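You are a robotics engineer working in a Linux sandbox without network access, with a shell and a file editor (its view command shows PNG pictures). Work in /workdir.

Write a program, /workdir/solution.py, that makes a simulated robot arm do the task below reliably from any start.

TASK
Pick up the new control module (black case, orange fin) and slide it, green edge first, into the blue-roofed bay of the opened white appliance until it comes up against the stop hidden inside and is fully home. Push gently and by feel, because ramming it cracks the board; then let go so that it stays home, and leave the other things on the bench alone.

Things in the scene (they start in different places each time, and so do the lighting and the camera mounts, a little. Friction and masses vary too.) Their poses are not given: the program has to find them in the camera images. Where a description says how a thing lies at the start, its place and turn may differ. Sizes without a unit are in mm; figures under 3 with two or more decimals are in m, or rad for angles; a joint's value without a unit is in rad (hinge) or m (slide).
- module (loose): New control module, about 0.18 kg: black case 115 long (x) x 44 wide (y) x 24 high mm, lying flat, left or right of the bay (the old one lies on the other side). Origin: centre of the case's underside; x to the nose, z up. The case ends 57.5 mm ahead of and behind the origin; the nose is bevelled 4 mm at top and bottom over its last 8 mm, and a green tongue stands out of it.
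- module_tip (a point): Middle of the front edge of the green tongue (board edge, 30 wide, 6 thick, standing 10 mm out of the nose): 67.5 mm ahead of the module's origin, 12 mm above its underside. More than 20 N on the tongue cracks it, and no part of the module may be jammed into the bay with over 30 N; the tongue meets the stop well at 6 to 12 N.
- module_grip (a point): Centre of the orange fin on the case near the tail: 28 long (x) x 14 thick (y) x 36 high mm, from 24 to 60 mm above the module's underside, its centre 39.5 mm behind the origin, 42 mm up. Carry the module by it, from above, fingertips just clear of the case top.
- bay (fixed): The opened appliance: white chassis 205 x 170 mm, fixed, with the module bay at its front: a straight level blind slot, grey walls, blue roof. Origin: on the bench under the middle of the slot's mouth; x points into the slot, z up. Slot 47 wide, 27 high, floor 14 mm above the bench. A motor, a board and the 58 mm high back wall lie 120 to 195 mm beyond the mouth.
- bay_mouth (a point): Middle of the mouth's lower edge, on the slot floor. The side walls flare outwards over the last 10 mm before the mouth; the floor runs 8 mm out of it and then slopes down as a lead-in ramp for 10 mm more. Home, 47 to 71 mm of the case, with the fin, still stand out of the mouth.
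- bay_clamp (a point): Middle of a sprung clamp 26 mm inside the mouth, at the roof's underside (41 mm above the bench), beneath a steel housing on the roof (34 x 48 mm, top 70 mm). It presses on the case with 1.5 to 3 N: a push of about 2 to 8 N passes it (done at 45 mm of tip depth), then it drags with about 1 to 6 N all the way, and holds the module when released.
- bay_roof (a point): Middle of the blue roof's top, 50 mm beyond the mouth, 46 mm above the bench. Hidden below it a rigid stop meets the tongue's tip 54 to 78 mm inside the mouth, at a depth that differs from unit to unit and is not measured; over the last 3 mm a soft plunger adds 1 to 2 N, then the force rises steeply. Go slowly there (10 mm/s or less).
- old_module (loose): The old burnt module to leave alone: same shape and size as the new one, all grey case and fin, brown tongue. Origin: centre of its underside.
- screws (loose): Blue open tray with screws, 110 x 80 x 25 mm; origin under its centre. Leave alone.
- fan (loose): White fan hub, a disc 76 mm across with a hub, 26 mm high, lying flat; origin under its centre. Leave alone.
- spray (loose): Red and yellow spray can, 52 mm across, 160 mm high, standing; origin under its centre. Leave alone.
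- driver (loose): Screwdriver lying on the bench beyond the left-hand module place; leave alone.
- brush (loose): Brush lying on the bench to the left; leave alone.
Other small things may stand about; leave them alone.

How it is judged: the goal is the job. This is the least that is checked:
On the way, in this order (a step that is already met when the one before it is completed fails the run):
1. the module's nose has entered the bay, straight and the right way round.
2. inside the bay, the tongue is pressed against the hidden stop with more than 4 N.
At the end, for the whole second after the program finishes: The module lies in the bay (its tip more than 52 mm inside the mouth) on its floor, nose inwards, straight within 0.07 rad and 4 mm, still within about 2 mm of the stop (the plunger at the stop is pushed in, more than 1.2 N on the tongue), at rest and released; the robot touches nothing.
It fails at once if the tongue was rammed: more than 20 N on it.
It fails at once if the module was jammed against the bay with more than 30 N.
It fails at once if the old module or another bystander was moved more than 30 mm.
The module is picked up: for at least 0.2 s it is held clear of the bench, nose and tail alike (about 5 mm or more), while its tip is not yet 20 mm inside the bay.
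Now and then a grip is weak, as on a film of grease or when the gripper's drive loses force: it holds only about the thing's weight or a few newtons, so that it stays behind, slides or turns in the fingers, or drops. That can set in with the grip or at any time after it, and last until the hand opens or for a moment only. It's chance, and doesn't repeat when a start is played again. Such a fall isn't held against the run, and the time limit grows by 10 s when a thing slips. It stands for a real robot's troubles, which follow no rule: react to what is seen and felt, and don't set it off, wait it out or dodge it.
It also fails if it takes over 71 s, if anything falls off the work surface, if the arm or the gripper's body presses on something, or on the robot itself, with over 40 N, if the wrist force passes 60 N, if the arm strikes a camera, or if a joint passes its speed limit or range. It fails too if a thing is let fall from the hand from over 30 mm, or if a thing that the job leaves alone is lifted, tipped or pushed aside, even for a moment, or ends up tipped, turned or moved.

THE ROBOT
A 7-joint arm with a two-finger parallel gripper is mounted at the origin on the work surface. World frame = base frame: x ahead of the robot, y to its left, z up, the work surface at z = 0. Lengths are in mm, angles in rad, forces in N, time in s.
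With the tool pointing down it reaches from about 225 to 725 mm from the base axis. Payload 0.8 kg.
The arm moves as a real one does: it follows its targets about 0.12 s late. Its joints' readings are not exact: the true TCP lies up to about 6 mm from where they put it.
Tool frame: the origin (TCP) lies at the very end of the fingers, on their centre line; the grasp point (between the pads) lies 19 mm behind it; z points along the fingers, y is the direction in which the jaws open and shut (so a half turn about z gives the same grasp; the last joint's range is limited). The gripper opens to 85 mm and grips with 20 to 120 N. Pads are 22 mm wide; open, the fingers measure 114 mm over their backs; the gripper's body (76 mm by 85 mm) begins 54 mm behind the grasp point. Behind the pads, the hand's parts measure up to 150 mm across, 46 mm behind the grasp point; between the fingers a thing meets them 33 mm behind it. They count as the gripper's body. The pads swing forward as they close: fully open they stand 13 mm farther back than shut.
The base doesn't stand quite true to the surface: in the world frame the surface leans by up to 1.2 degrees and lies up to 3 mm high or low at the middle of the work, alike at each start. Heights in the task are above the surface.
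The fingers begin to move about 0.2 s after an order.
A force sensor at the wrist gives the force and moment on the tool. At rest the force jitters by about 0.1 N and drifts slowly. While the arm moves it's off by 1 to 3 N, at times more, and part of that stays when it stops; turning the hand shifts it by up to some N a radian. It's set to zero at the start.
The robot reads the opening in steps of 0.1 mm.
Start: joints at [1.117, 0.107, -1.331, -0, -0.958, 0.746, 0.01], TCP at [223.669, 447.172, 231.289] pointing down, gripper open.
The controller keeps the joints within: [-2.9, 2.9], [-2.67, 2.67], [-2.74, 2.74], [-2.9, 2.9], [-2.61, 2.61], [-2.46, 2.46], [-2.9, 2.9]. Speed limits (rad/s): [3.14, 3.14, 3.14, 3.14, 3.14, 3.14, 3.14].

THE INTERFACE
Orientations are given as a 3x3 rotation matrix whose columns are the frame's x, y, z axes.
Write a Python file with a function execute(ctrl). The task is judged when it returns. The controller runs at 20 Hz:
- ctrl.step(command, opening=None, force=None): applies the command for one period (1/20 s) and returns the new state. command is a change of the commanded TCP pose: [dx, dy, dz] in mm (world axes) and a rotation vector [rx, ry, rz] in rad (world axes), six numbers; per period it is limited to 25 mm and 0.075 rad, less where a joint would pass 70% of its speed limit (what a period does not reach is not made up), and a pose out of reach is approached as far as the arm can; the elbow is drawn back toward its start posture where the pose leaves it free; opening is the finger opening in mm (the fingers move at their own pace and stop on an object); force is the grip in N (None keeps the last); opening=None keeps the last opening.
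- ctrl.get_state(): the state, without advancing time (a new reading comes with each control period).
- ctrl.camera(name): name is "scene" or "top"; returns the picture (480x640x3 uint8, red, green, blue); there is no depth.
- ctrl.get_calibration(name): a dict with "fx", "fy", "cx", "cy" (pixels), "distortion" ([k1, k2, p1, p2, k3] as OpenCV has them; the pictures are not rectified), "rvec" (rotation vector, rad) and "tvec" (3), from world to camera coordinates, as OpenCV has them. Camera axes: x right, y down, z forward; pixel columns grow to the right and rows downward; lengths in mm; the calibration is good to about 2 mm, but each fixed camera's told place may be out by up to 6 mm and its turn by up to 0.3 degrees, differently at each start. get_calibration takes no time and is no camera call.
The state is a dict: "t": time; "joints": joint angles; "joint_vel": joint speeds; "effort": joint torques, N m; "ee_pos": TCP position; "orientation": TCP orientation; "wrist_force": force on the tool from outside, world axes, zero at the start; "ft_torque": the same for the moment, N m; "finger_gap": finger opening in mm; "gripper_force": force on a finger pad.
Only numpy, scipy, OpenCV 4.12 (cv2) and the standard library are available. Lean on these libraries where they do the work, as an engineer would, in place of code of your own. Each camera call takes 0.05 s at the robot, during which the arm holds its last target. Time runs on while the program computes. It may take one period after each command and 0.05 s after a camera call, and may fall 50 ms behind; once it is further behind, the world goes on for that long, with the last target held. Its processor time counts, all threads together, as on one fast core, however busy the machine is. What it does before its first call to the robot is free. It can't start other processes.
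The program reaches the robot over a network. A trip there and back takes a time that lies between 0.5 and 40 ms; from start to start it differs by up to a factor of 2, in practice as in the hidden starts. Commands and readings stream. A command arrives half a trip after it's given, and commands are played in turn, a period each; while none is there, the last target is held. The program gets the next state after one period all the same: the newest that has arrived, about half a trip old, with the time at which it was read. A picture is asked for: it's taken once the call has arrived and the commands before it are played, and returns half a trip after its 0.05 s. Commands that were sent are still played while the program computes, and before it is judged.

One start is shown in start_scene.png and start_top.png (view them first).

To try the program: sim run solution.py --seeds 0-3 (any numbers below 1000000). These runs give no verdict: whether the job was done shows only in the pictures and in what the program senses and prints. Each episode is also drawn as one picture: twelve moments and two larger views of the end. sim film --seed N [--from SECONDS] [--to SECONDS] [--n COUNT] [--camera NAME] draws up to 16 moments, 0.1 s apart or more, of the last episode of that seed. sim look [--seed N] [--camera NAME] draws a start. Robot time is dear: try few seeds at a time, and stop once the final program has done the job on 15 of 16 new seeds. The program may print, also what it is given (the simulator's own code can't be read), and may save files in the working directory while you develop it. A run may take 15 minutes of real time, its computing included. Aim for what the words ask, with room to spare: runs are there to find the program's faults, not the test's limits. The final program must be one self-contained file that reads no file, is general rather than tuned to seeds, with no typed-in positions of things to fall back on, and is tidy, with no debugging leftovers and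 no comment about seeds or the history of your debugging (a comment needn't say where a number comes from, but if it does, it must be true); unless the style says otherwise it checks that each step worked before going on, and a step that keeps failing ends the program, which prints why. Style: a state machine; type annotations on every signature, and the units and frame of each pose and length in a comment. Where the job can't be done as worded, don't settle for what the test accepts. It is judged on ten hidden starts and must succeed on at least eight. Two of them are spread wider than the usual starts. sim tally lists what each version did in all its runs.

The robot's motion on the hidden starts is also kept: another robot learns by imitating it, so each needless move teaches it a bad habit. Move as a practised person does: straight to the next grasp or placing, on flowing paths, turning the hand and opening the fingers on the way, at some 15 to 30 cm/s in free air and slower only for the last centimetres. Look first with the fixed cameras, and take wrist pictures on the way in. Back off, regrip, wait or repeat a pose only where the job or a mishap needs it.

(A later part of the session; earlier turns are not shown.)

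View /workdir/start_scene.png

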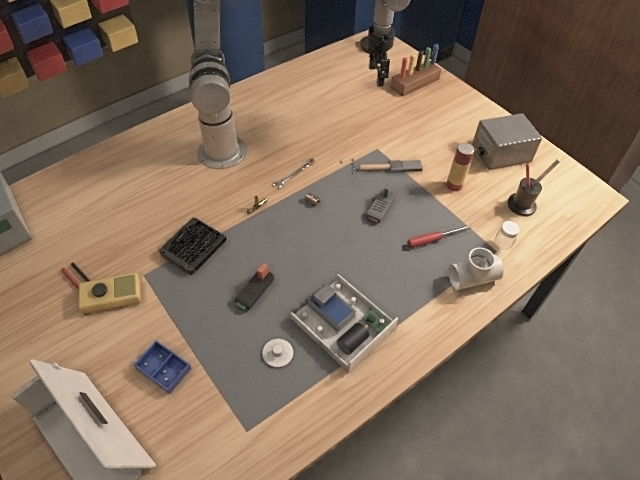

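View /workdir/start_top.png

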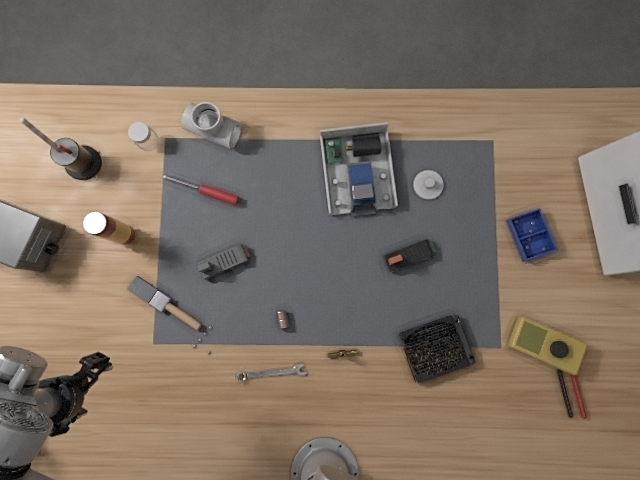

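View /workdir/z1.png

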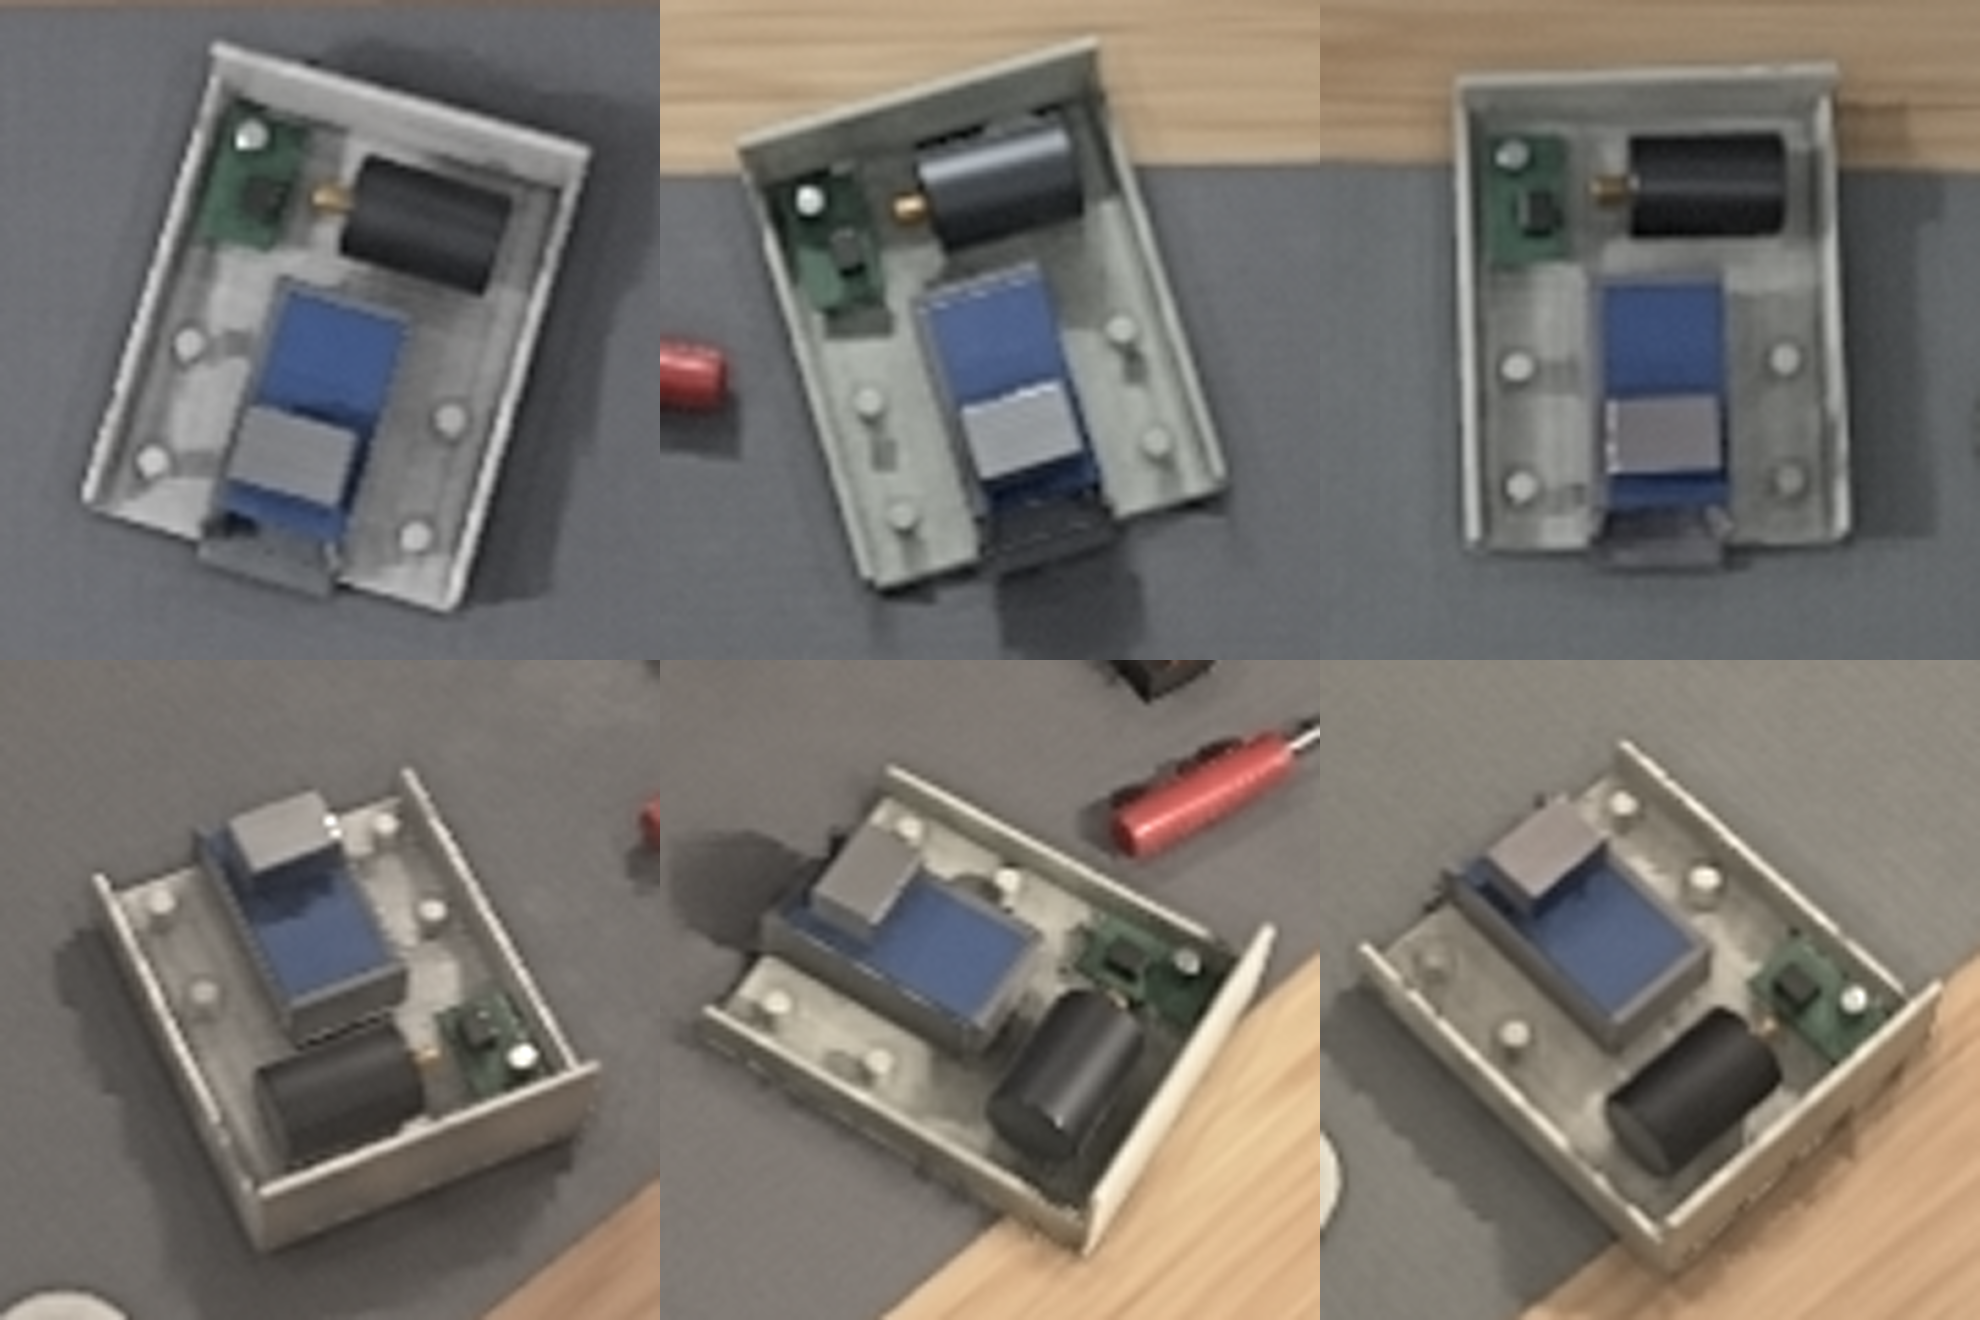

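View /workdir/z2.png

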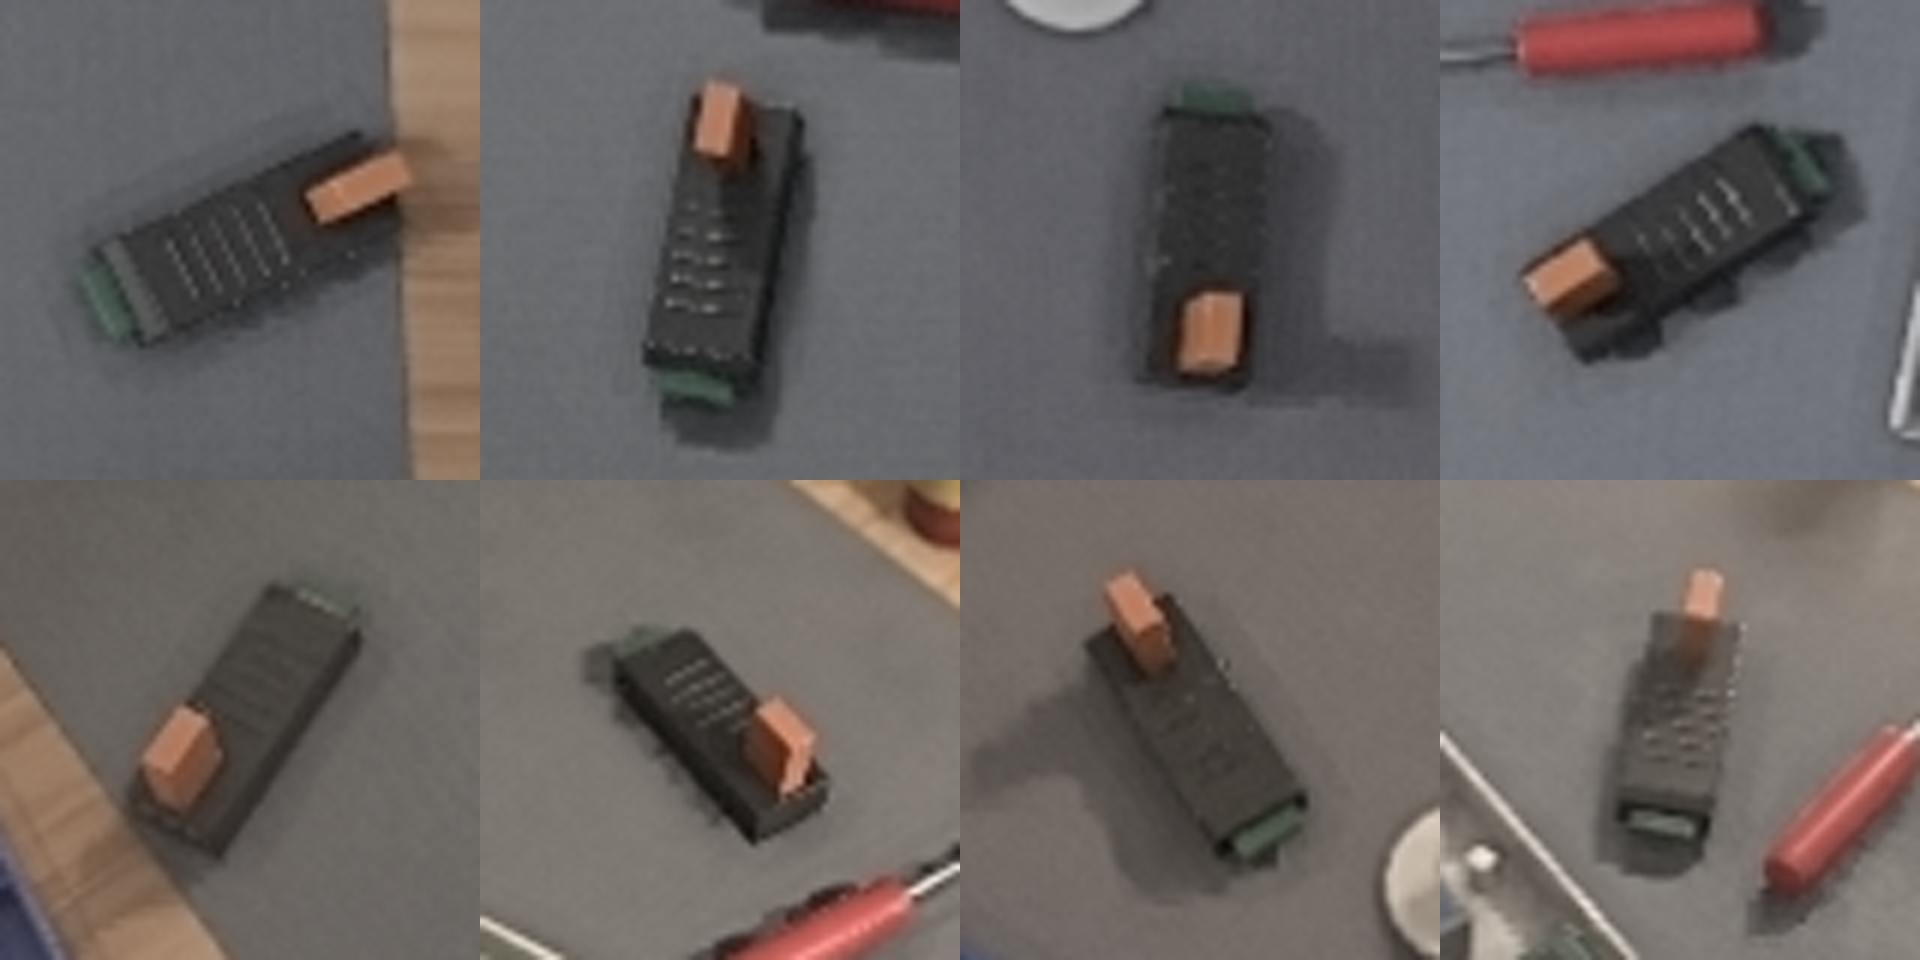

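```bash
cd /workdir; cat > v3.py <<'E'
import pickle,cv2,numpy as np
np.set_printoptions(precision=1,suppress=True)
D=[pickle.load(open(f"data/s{i}.pkl","rb")) for i in range(8)]
def ray(c,uv):
    K=np.array([[c["fx"],0,c["cx"]],[0,c["fy"],c["cy"]],[0,0,1]]);R=cv2.Rodrigues(c["rvec"])[0]
    p=cv2.undistortPoints(np.array([[uv]],float),K,c["distortion"])[0,0];d=R.T@[*p,1]
    return -R.T@c["tvec"],d/np.linalg.norm(d)
def tri(d,a,b):
    o1,d1=ray(d["top_cal"],a);o2,d2=ray(d["scene_cal"],b)
    s=np.linalg.lstsq(np.c_[d1,-d2],o2-o1,rcond=None)[0]
    return o1+s[0]*d1,o2+s[1]*d2-o1-s[0]*d1
f=lambda p,x,y,ox,oy:((p[0]-ox+.5)/5.5-.5+x-60,(p[1]-oy+.5)/5.5-.5+y-60)
P={"backL":((1458,80),(1938,985)),"backR":((1836,70),(1668,1228)),"frontL":((1472,538),(1622,745)),"frontR":((1843,530),(1364,947)),
"roofL":((1603,283),(1695,950)),"roofR":((1722,281),(1610,1017)),"hBL":((1608,398),(1609,838)),"hBR":((1718,396),(1533,898)),"hFR":((1719,471),(1481,855)),"hFL":((1609,474),(1558,797)),
"p1":((1518,367),(1704,880)),"p2":((1521,487),(1621,805)),"p3":((1785,359),(1514,1034)),"p4":((1789,479),(1433,960)),"cap":((1512,153),(1853,998)),"mot":((1707,180),(1693,1075)),"board":((1495,265),(1795,930))}
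W={k:tri(D[3],f(a,372,160,1320,0),f(b,345,312,1320,660)) for k,(a,b) in P.items()}
h=np.mean([W[k][0] for k in W if k[0]=="h"],0);x=W["backL"][0]+W["backR"][0]-W["frontL"][0]-W["frontR"][0];x[2]=0;x/=np.linalg.norm(x)
R=np.c_[x,np.cross([0,0,1],x),[0,0,1]];print(h)
for k in W:print(k,(W[k][0]-h)@R+[26,0,70],W[k][1])
for i,(x,y),(gx,gy) in[(0,(485,236),(432,257)),(1,(215,202),(211,246)),(2,(435,253),(436,214)),(7,(226,221),(267,201))]:
    im=D[i]["top"][0];print(im[y,x],im[gy,gx],im[400,400],im[300,330],im[(y+gy)//2,(x+gx)//2])
E
python3 v3.py
cat > probe.py <<'E'
import numpy as np, pickle
from scipy.spatial.transform import Rotation as Ro
def execute(ctrl):
    np.set_printoptions(precision=3,suppress=True,linewidth=200)
    s=ctrl.get_state();print(s)
    L=[];I=[]
    p=s["ee_pos"].copy();R=Ro.from_matrix(s["orientation"])
    def go(q,yaw,n,hold=14,op=None):
        nonlocal p,R
        R1=Ro.from_euler("z",yaw)*Ro.from_euler("x",np.pi);rv=(R1*R.inv()).as_rotvec();d=np.array(q)-p
        u=np.linspace(0,1,n+1);u=u**3*(10-15*u+6*u*u)
        for k in list(np.diff(u))+[0]*hold:
            s=ctrl.step(np.r_[d*k,rv*k],op);p=p+d*k;R=Ro.from_rotvec(rv*k)*R;L.append((p,R.as_matrix(),s))
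            if len(L)%3==0:print("%.2f"%s["t"],p.round(0),(s["ee_pos"]-p).round(1),(Ro.from_matrix(s["orientation"])*R.inv()).as_rotvec(),s["wrist_force"].round(1),s["ft_torque"],round(s["finger_gap"],1))
        print(s["joints"])
        I.append(dict(state=s,**{n:[ctrl.camera(n)] for n in("top","scene")},**{n+"_cal":ctrl.get_calibration(n) for n in("top","scene")}))
    go([450,250,110],0.5,30,op=40);go([450,-280,110],-2.0,50);go([400,0,60],0,40,op=14);go([420,0,60],0,40)
    pickle.dump((L,I),open("data/probe.pkl","wb"))
E
sim run probe.py --seeds 0; ls pics
```

```text
[ 666.8 -105.7   69.3]
backL [191.9  84.   58. ] [0.2 0.3 0.1]
backR [192.  -84.   56.8] [0.8 1.1 0.1]
frontL [-8.5 82.9 28.2] [0.4 0.6 0.1]
frontR [-10.  -82.9  30.6] [ 2.1  3.1 -0.1]
roofL [101.3  21.8  46.9] [0.7 1.1 0.1]
roofR [100.  -30.9  49. ] [1.2 1.7 0.2]
hBL [42.7 23.6 71.1] [0.8 1.1 0.1]
hBR [ 41.9 -24.   72.2] [1.5 2.1 0.1]
hFR [  9.5 -23.5  69.3] [0.5 0.7 0. ]
hFL [ 9.9 24.  67.4] [0.2 0.4 0. ]
p1 [69.9 59.7 25.6] [0.8 1.2 0.2]
p2 [14.6 60.1 26.2] [0.4 0.6 0.1]
p3 [ 69.4 -60.6  28.5] [1.2 1.7 0.1]
p4 [ 15.2 -60.7  24.9] [1.  1.4 0. ]
cap [164.6  60.   39.2] [0.4 0.6 0.1]
mot [145.5 -25.6  51.3] [1.7 2.5 0.3]
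board [116.8  68.7  27.6] [2.1 3.  0.6]
[169 115  86] [ 95  97 100] [155 130 108] [112 113 118] [64 63 63]
[181 125  99] [72 87 78] [145 121  94] [ 97  99 102] [76 76 76]
[166 110  81] [62 74 69] [150 124  98] [ 97  98 104] [51 51 51]
[186 129 100] [56 67 64] [145 123  99] [109 111 118] [79 79 80]
seed 0: ran (12.6 s)
  peaks (forces smoothed over 0.04 s; joint_speed as a share of its limit): {'wrist_N': 1.04, 'joint_speed': 0.35}
  printed:
    {'t': 0.0, 'joints': array([ 1.117,  0.116, -1.342,  0.001, -0.961,  0.746,  0.01 ]), 'joint_vel': array([ 0.002, -0.021,  0.019, -0.001,  0.009, -0.002,  0.   ]), 'effort': array([ -0.145, -25.159,  21.404,  -0.778,   1.795,   0.069,   0.007]), 'ee_pos': array([220.718, 442.236, 221.154]), 'orientation': array([[ 0.447,  0.894, -0.011],
           [ 0.894, -0.447, -0.021],
           [-0.024, -0.001, -1.   ]]), 'wrist_force': array([0., 0., 0.]), 'ft_torque': array([-0.002, -0.001, -0.002]), 'gripper_force': 0.0, 'finger_gap': 85.38600000000001}
    0.15 [223. 441. 220.] [-2.2  1.2  0.2] [-0.002  0.001  0.005] [-0.3 -0.1 -0.9] [-0.016  0.003  0.003] 85.4
    0.30 [234. 431. 215.] [-8.9 10.5  8.8] [ 0.008 -0.003  0.026] [-1.2  0.4  0.5] [0.028 0.061 0.004] 74.3
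    0.45 [258. 411. 203.] [-17.6  20.8  17.6] [ 0.016 -0.008  0.052] [-0.7  0.7  0.8] [ 0.025  0.073 -0.002] 52.9
    0.60 [294. 381. 186.] [-26.   28.   22.4] [ 0.015 -0.009  0.074] [-1.4  0.3  0.2] [0.011 0.054 0.   ] 40.0
    0.75 [335. 346. 166.] [-30.6  32.1  24.9] [ 0.013 -0.011  0.087] [-1.8 -0.5  0.6] [ 0.005  0.036 -0.008] 40.0
    0.90 [377. 311. 145.] [-30.1  31.8  26. ] [ 0.012 -0.014  0.085] [-0.3 -0.6 -0.2] [-0.02   0.003 -0.008] 40.0
    1.05 [413. 281. 128.] [-25.1  26.7  23. ] [ 0.009 -0.015  0.071] [ 0.7 -0.2 -0.2] [-0.056 -0.014 -0.003] 40.0
    1.20 [437. 261. 116.] [-16.8  18.2  17.4] [ 0.007 -0.015  0.047] [ 2.   0.1 -0.7] [-0.055 -0.057 -0.004] 40.0
    1.35 [448. 252. 111.] [-8.1  8.6 10.9] [ 0.005 -0.013  0.02 ] [ 0.7 -0.5 -1.5] [-0.081 -0.025  0.002] 40.0
    1.50 [450. 250. 110.] [0.3 4.5 9.3] [ 0.008 -0.018  0.003] [ 1.  -0.1 -0.4] [-0.046 -0.019  0.   ] 40.0
    1.65 [450. 250. 110.] [ 2.2  4.9 10.1] [ 0.01  -0.02   0.001] [ 0.9  0.1 -0.2] [-0.024 -0.002 -0.015] 40.0
    1.80 [450. 250. 110.] [ 2.6  5.  10.4] [ 0.01  -0.021  0.001] [ 0.7 -0.2 -0.5] [-0.031  0.009 -0.008] 40.0
    1.95 [450. 250. 110.] [ 2.7  5.  10.2] [ 0.01  -0.021  0.001] [ 1.  -0.2 -0.5] [-0.031 -0.001 -0.011] 40.0
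    2.10 [450. 250. 110.] [ 2.8  5.  10.1] [ 0.01  -0.021  0.   ] [ 0.7 -0.2 -0.6] [-0.038  0.006 -0.015] 40.0
    [ 0.524  0.191 -1.493 -0.002 -0.862  0.572  0.024]
    2.38 [450. 250. 110.] [ 2.9  5.  10.1] [ 0.01  -0.021  0.   ] [ 0.5 -0.1 -0.7] [-0.03   0.012 -0.007] 40.0
    2.52 [450. 248. 110.] [ 3.1  7.2 10.1] [ 0.01  -0.021  0.009] [ 0.4 -0.2 -0.5] [-0.029  0.021 -0.012] 40.0
    2.67 [450. 238. 110.] [ 4.5 13.7 10.5] [ 0.012 -0.024  0.034] [ 0.8  0.4 -0.4] [ 0.002  0.004 -0.001] 40.0
    2.83 [450. 219. 110.] [ 3.5 21.1 10.3] [ 0.01  -0.023  0.07 ] [ 0.5  0.4 -0. ] [-0.002  0.014 -0.002] 40.0
    2.98 [450. 189. 110.] [ 3.4 30.  10.6] [ 0.009 -0.024  0.11 ] [ 1.1  0.2 -0.2] [ 0.019  0.005 -0.002] 40.0
    3.12 [450. 149. 110.] [ 3.7 38.2 10.9] [ 0.005 -0.025  0.148] [ 0.9 -0.2 -0.6] [-0.028  0.003 -0.014] 40.0
    3.27 [450. 100. 110.] [ 4.1 45.1 11.3] [-0.    -0.026  0.182] [ 1.4 -0.6  0.5] [-0.012  0.006 -0.018] 40.0
    3.42 [450.  44. 110.] [ 4.5 49.9 11.6] [-0.006 -0.026  0.223] [ 0.4 -1.1  0.5] [-0.047  0.002 -0.022] 40.0
    3.58 [450. -15. 110.] [ 4.7 52.2 11.8] [-0.012 -0.023  0.277] [ 1.4 -2.  -0.4] [-0.042  0.007 -0.025] 40.0
    3.73 [450. -74. 110.] [ 4.7 51.8 11.6] [-0.018 -0.021  0.33 ] [ 0.6 -2.2  0.1] [-0.075 -0.056 -0.026] 40.0
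    3.88 [ 450. -130.  110.] [ 2.8 49.2 10.8] [-0.02  -0.012  0.367] [ 1.6 -1.8  0.3] [-0.083  0.002 -0.029] 40.0
    4.03 [ 450. -179.  110.] [ 2.8 43.9 10.8] [-0.023 -0.007  0.374] [ 0.1 -2.   0. ] [-0.098 -0.003 -0.028] 40.0
    4.17 [ 450. -219.  110.] [ 2.4 36.7 10.3] [-0.023 -0.001  0.348] [ 0.3 -4.3  0.1] [-0.116  0.007 -0.027] 40.0
    4.33 [ 450. -249.  110.] [ 2.1 28.4  9.9] [-0.022  0.003  0.309] [-0.8 -3.3 -0.1] [-0.131  0.034 -0.033] 40.0
    4.47 [ 450. -268.  110.] [ 1.9 19.8  9.6] [-0.021  0.006  0.269] [ 0.  -2.7 -0.9] [-0.124  0.018 -0.027] 40.0
    4.62 [ 450. -278.  110.] [ 1.8 12.2  9.4] [-0.021  0.008  0.233] [ 0.1 -3.8 -0.2] [-0.13   0.016 -0.028] 40.0
    4.78 [ 450. -280.  110.] [2.4 7.  9.8] [-0.021  0.008  0.209] [-0.6 -3.7 -0.2] [-0.123  0.03  -0.027] 40.0
    4.92 [ 450. -280.  110.] [ 2.9  5.6 10.1] [-0.021  0.008  0.202] [-0.5 -2.9 -0.4] [-0.101  0.018 -0.014] 40.0
    5.08 [ 450. -280.  110.] [ 3.   5.4 10.2] [-0.022  0.008  0.201] [-0.5 -3.1 -0.3] [-0.103  0.023 -0.024] 40.0
    5.22 [ 450. -280.  110.] [ 3.   5.3 10.1] [-0.022  0.009  0.201] [-0.5 -3.1 -0.2] [-0.106  0.027 -0.029] 40.0
    5.38 [ 450. -280.  110.] [ 3.   5.1 10.1] [-0.022  0.009  0.201] [-0.6 -2.9 -0.2] [-0.099  0.025 -0.033] 40.0
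    5.53 [ 450. -280.  110.] [ 3.   5.  10.1] [-0.022  0.009  0.201] [-0.5 -3.1 -0.1] [-0.109  0.027 -0.023] 40.0
    [-0.519  0.239 -1.44  -0.023 -0.853  0.604  1.283]
    5.80 [ 450. -279.  110.] [ 3.1  3.9 10.3] [-0.022  0.008  0.193] [-0.5 -3.  -0.3] [-0.097  0.014 -0.028] 40.0
    5.95 [ 449. -273.  109.] [ 4.5 -1.9 11.4] [-0.023  0.007  0.162] [ 0.2 -3.6 -0.1] [-0.131  0.015 -0.028] 27.9
    6.10 [ 446. -258.  106.] [ 5.5 -8.1 12.4] [-0.024  0.005  0.118] [-0.2 -3.   0.2] [-0.119  0.031 -0.028] 14.0
    6.25 [ 442. -234.  102.] [  7.  -15.4  14. ] [-0.026  0.001  0.068] [-0.7 -3.8  0.3] [-0.12   0.01  -0.025] 14.0
    6.40 [ 436. -203.   96.] [  8.2 -22.   15.6] [-0.027 -0.004  0.025] [-0.1 -3.3 -0.6] [-0.12   0.003 -0.032] 14.0
    6.55 [ 430. -166.   90.] [  9.3 -26.1  16.8] [-0.026 -0.01  -0.02 ] [-0.8 -4.1 -0.5] [-0.098  0.008 -0.031] 14.0
    6.70 [ 423. -127.   83.] [ 10.  -27.6  17.5] [-0.023 -0.017 -0.075] [ 2.4 -2.9  0.7] [-0.074 -0.01  -0.025] 14.0
    6.85 [416. -89.  76.] [ 10.1 -26.4  17.6] [-0.019 -0.022 -0.121] [ 2.  -2.4  0.9] [-0.062 -0.014 -0.02 ] 14.0
    7.00 [410. -55.  70.] [  9.6 -22.5  17.1] [-0.014 -0.026 -0.135] [ 1.  -1.7  0.2] [-0.06   0.005 -0.028] 14.0
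    7.15 [405. -29.  65.] [  8.7 -16.6  16.2] [-0.009 -0.028 -0.106] [ 1.6 -0.8  1.2] [-0.046  0.003 -0.02 ] 14.0
    7.30 [402. -11.  62.] [ 7.5 -9.6 15. ] [-0.006 -0.029 -0.058] [ 1.1 -1.2 -0.6] [-0.037 -0.005 -0.02 ] 14.0
    7.45 [400.  -2.  60.] [ 6.3 -2.7 13.7] [-0.003 -0.029 -0.009] [ 0.9 -0.3 -0.4] [-0.037 -0.004 -0.017] 14.0
    7.60 [400.  -0.  60.] [ 5.2  2.5 12.5] [-0.002 -0.029  0.027] [ 1.4 -0.7 -0.4] [-0.026 -0.014 -0.012] 14.0
    7.75 [400.   0.  60.] [ 3.9  4.2 11.4] [-0.002 -0.026  0.04 ] [ 1.  -0.8 -0.3] [-0.047 -0.002 -0.015] 14.0
    7.90 [400.   0.  60.] [ 3.6  4.4 11.1] [-0.001 -0.026  0.041] [ 1.3 -0.8 -0.1] [-0.04  -0.013 -0.021] 14.0
    8.05 [400.   0.  60.] [ 3.4  4.7 10.8] [-0.001 -0.025  0.041] [ 1.4 -0.8 -0.2] [-0.045 -0.02  -0.009] 14.0
    8.20 [400.   0.  60.] [ 3.   4.8 10.3] [-0.001 -0.024  0.041] [ 1.2 -1.  -0.1] [-0.049 -0.014 -0.013] 14.0
    8.35 [400.   0.  60.] [ 2.7  4.9 10.2] [-0.001 -0.023  0.041] [ 0.8 -1.3  0.3] [-0.046  0.004 -0.01 ] 14.0
    [ 0.025 -0.112 -1.908 -0.001 -0.936  0.387 -0.016]
    8.62 [400.   0.  60.] [ 2.8  4.9 10.1] [-0.001 -0.023  0.041] [ 1.1 -1.2 -0. ] [-0.052 -0.004 -0.012] 14.0
    8.78 [401.   0.  60.] [ 2.5  5.  10.1] [-0.001 -0.023  0.041] [ 1.4 -1.1  0.1] [-0.055 -0.005 -0.013] 14.0
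    8.93 [402.   0.  60.] [1.3 4.9 9.4] [-0.001 -0.022  0.041] [ 1.  -1.   0.2] [-0.044 -0.007 -0.005] 14.0
    9.07 [403.   0.  60.] [0.1 4.9 8.9] [-0.001 -0.02   0.041] [ 0.6 -1.4 -0.1] [-0.055  0.013 -0.012] 14.0
    9.22 [406.   0.  60.] [0.8 5.  9.7] [-0.001 -0.023  0.042] [ 0.7 -1.1 -0.1] [-0.05   0.004 -0.01 ] 14.0
    9.38 [408.   0.  60.] [0.7 5.1 9.9] [-0.001 -0.023  0.042] [ 1.1 -0.9 -0.2] [-0.044 -0.008 -0.017] 14.0
    9.53 [411.   0.  60.] [ 0.7  5.1 10. ] [-0.001 -0.023  0.042] [ 1.1 -1.  -0.4] [-0.049 -0.002 -0.003] 14.0
    9.68 [414.   0.  60.] [ 0.8  5.2 10. ] [-0.    -0.023  0.042] [ 0.9 -1.6  0.2] [-0.059  0.001 -0.013] 14.0
    9.82 [416.   0.  60.] [ 1.1  5.2 10. ] [-0.001 -0.023  0.042] [ 1.2 -1.1 -0. ] [-0.053 -0.005 -0.014] 14.0
    9.97 [418.   0.  60.] [ 1.5  5.  10.1] [-0.001 -0.023  0.042] [ 0.5 -1.2  0.1] [-0.058  0.004 -0.011] 14.0
    10.12 [419.   0.  60.] [ 2.   5.  10.1] [-0.001 -0.023  0.041] [ 1.1 -0.5 -0.1] [-0.028 -0.015 -0.013] 14.0
    10.28 [420.   0.  60.] [ 2.4  4.9 10.1] [-0.001 -0.023  0.041] [ 0.9 -1.3 -0.2] [-0.053 -0.005 -0.015] 14.0
    10.43 [420.   0.  60.] [ 2.8  4.9 10.1] [-0.001 -0.023  0.041] [ 1.1 -1.  -0. ] [-0.042 -0.006 -0.011] 14.0
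    10.57 [420.   0.  60.] [ 2.9  4.9 10.1] [-0.001 -0.023  0.041] [ 0.8 -0.9 -0.1] [-0.036 -0.002 -0.009] 14.0
    10.72 [420.   0.  60.] [ 2.9  4.9 10.1] [-0.001 -0.023  0.041] [ 0.9 -1.  -0.1] [-0.046  0.005 -0.011] 14.0
    10.88 [420.   0.  60.] [ 3.   4.9 10.2] [-0.001 -0.024  0.041] [ 0.9 -0.9 -0. ] [-0.039  0.003 -0.011] 14.0
    11.03 [420.   0.  60.] [ 3.   5.  10.2] [-0.    -0.024  0.041] [ 0.9 -0.9 -0.1] [-0.045 -0.004 -0.016] 14.0
    11.18 [420.   0.  60.] [ 3.   5.1 10.2] [-0.    -0.024  0.041] [ 0.7 -1.  -0.3] [-0.043  0.    -0.014] 14.0
    [ 0.024 -0.051 -1.853 -0.    -0.907  0.409 -0.017]
seed 0 drawn, picture: /workdir/pics/film_9_0.png
1 run
film_9_0.png
```

```bash
cd /workdir; python3 -c "
import pickle,cv2,numpy as np
L,I=pickle.load(open('data/probe.pkl','rb'))
cv2.imwrite('z1.png',np.vstack([np.hstack([I[i][n][0][...,::-1] for i in(0,1,3)]) for n in('top','scene')]))
for p,R,s in L[:12]:print(s['t'],p,s['ee_pos'])"
```

View /workdir/z1.png

```text
0.05 [220.79868155 442.168679   221.11466466] [220.72607884 442.52533374 221.61700168]
0.1 [221.33118203 441.72221597 220.85651338] [220.51975041 442.1188462  220.89027937]
0.15 [222.68060595 440.5908219  220.20232523] [220.47814548 441.80357233 220.40554447]
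0.2 [225.12379017 438.54238916 219.01789227] [220.81706108 442.06392038 221.01240384]
0.25 [228.85604902 435.41316086 217.20852794] [222.2010515  442.00334539 222.22322888]
0.3 [233.99796786 431.10203491 214.71577357] [225.12153835 441.64526458 223.51849105]
0.35 [240.60219666 425.56486814 211.51410496] [229.05740889 440.06342714 223.97182426]
0.4 [248.66024348 418.80878042 207.6076389 ] [234.0479133  436.70747655 223.00652321]
0.45 [258.10926807 410.88645875 203.02683978] [240.52084449 431.6753493  220.65440349]
0.5 [268.83887535 401.89046138 197.82522609] [248.38718109 425.28444511 217.30370908]
0.55 [280.69790902 391.94752191 192.07607701] [257.31918309 417.77237114 213.14165049]
0.6 [293.50124506 381.21285342 185.86913894] [267.49396857 409.23641714 208.2554971 ]
```

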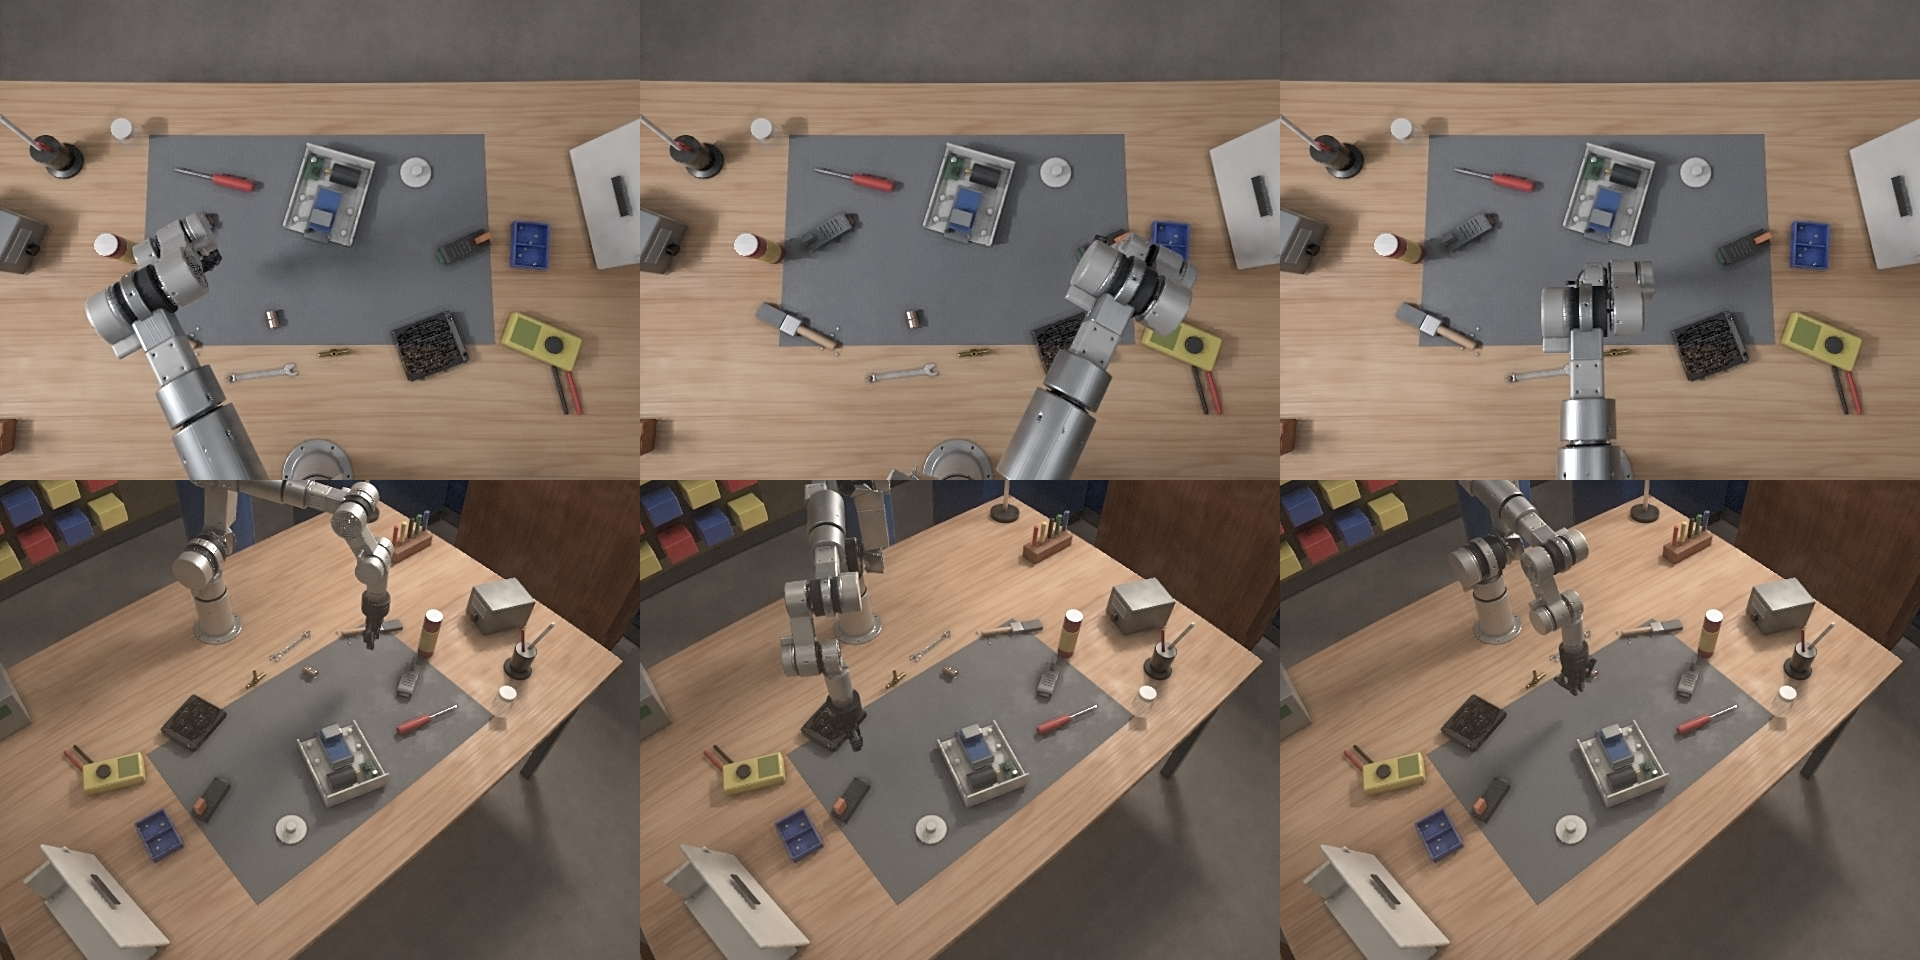

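```bash
cd /workdir; cat > probe2.py <<'E'
import numpy as np
from scipy.spatial.transform import Rotation as Ro
def execute(ctrl):
    np.set_printoptions(precision=2,suppress=True,linewidth=200)
    s=ctrl.get_state()
    p=np.array([223.669, 447.172, 231.289]);y=1.107
    def st(d,r=0):
        nonlocal p,y,s
        s=ctrl.step(np.r_[d,0,0,r],0,40);p=p+d;y+=r
    def go(q,yaw,n,hold=0):
        d=np.array(q)-p;r=yaw-y
        u=np.linspace(0,1,n+1);u=u**3*(10-15*u+6*u*u)
        for k in list(np.diff(u))+[0]*hold: st(d*k,r*k)
    P=[]
    for i,q in enumerate([(350,220),(450,20),(570,-190),(360,-140)]):
        go([*q,90],0,30);go([*q,16],0,16,3)
        for k in range(5):st(np.array([0,0,-.4]))
        f0=s["wrist_force"].copy();H=[]
        while s["wrist_force"][2]-f0[2]<5 and p[2]>-20:
            st(np.array([0,0,-.3]));H.append((p[2],s["ee_pos"][2],s["wrist_force"][2]-f0[2]))
        for k in range(14 if i==1 else 1):
            st(np.zeros(3));H.append((p[2],s["ee_pos"][2],s["wrist_force"][2]-f0[2]))
            if H[-1][2]>30:break
        if i==1:print(np.array(H[-24:]).T)
        P.append(s["ee_pos"].copy());print(P[-1],s["orientation"][:,2]*100,s["finger_gap"],s["gripper_force"])
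        go([*q,90],0,14)
    P=np.array(P);A=np.c_[(P[:,:2]-[500,0])/1000,np.ones(4)];c=np.linalg.lstsq(A,P[:,2],rcond=None)[0];print(c,A@c-P[:,2])
E
sim run probe2.py --seeds 0;sim run probe2.py --seeds 6-7
```

```text
seed 0: ran (23.66 s)
  peaks (forces smoothed over 0.04 s; joint_speed as a share of its limit): {'wrist_N': 9.0, 'joint_speed': 0.27}
  printed:
    [350.09 219.9    2.01] [  -0.04   -0.06 -100.  ] 0.0 3.6245481111109257
    [[ 4.4   4.1   3.8   3.5   3.2   2.9   2.6   2.3   2.    1.7   1.7   1.7   1.7   1.7   1.7   1.7   1.7   1.7   1.7   1.7   1.7   1.7   1.7   1.7 ]
     [ 5.09  4.79  4.49  4.2   3.89  3.62  3.3   3.29  3.26  3.25  3.25  3.25  3.24  3.25  3.22  3.23  3.23  3.23  3.22  3.24  3.23  3.25  3.22  3.22]
     [-0.19 -0.25  0.08 -0.13 -0.28 -0.14  1.03  0.97  3.19  5.43  6.26  7.3   7.81  7.56  7.68  7.6   7.62  7.61  7.75  7.67  7.63  7.66  7.68  7.57]]
    [450.06  20.03   3.22] [  -0.06    0.   -100.  ] 0.0 3.8900795951485634
    [ 570.14 -190.08    4.96] [  -0.     -0.02 -100.  ] -0.0 3.3139998419210315
    [ 360.01 -140.19    5.13] [  -0.06   -0.01 -100.  ] -0.0 4.245817617047578
    [-3.27 -8.99  3.41] [-0.08  0.17 -0.08 -0.01]
seed 0 drawn, picture: /workdir/pics/film_10_0.png
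1 run
seed 6: ran (23.66 s)
  peaks (forces smoothed over 0.04 s; joint_speed as a share of its limit): {'wrist_N': 9.0, 'joint_speed': 0.27}
  printed:
    [350.1  219.92   2.02] [  -0.03   -0.06 -100.  ] 0.0 3.6273204849567264
    [[ 4.4   4.1   3.8   3.5   3.2   2.9   2.6   2.3   2.    1.7   1.7   1.7   1.7   1.7   1.7   1.7   1.7   1.7   1.7   1.7   1.7   1.7   1.7   1.7 ]
     [ 5.09  4.79  4.48  4.16  3.88  3.6   3.31  3.28  3.28  3.24  3.26  3.24  3.22  3.24  3.24  3.24  3.25  3.22  3.23  3.25  3.24  3.23  3.23  3.23]
     [-0.21  0.13  0.34  0.39  0.33  0.21  1.29  1.27  3.49  5.78  6.63  7.66  8.15  7.86  8.17  8.03  8.1   8.1   8.1   8.04  8.16  8.12  8.06  8.  ]]
    [450.07  20.03   3.23] [  -0.06    0.   -100.  ] 0.0 3.8876766117755324
    [ 570.18 -189.97    4.96] [   0.01    0.01 -100.  ] -0.0 3.3291256095981225
    [ 360.03 -140.15    5.15] [  -0.06   -0.   -100.  ] -0.0 4.249917970737442
    [-3.35 -8.99  3.41] [-0.09  0.17 -0.08 -0.01]
seed 7: ran (23.66 s)
  peaks (forces smoothed over 0.04 s; joint_speed as a share of its limit): {'wrist_N': 9.01, 'joint_speed': 0.27}
  printed:
    [350.12 219.94   2.03] [  -0.03   -0.05 -100.  ] 0.0 3.626248111249879
    [[ 4.4   4.1   3.8   3.5   3.2   2.9   2.6   2.3   2.    1.7   1.7   1.7   1.7   1.7   1.7   1.7   1.7   1.7   1.7   1.7   1.7   1.7   1.7   1.7 ]
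     [ 5.07  4.79  4.48  4.19  3.89  3.59  3.29  3.3   3.26  3.27  3.25  3.25  3.23  3.24  3.22  3.23  3.22  3.24  3.23  3.22  3.25  3.23  3.22  3.25]
     [ 0.29  0.27  0.25 -0.06 -0.25 -0.19  1.23  1.06  3.45  5.76  6.42  7.49  7.84  7.7   7.78  7.77  7.8   7.82  7.91  7.82  7.74  7.82  7.87  7.94]]
    [450.11  20.04   3.25] [  -0.04    0.   -100.  ] 0.0 3.888584148371592
    [ 570.17 -189.97    4.94] [   0.01    0.01 -100.  ] -0.0 3.328096722252667
    [ 360.03 -140.15    5.14] [  -0.06   -0.   -100.  ] -0.0 4.251316135050729
    [-3.36 -8.93  3.41] [-0.08  0.15 -0.07 -0.01]
seed 6 drawn, picture: /workdir/pics/film_12_6.png
seed 7 drawn, picture: /workdir/pics/film_12_7.png
2 run
```

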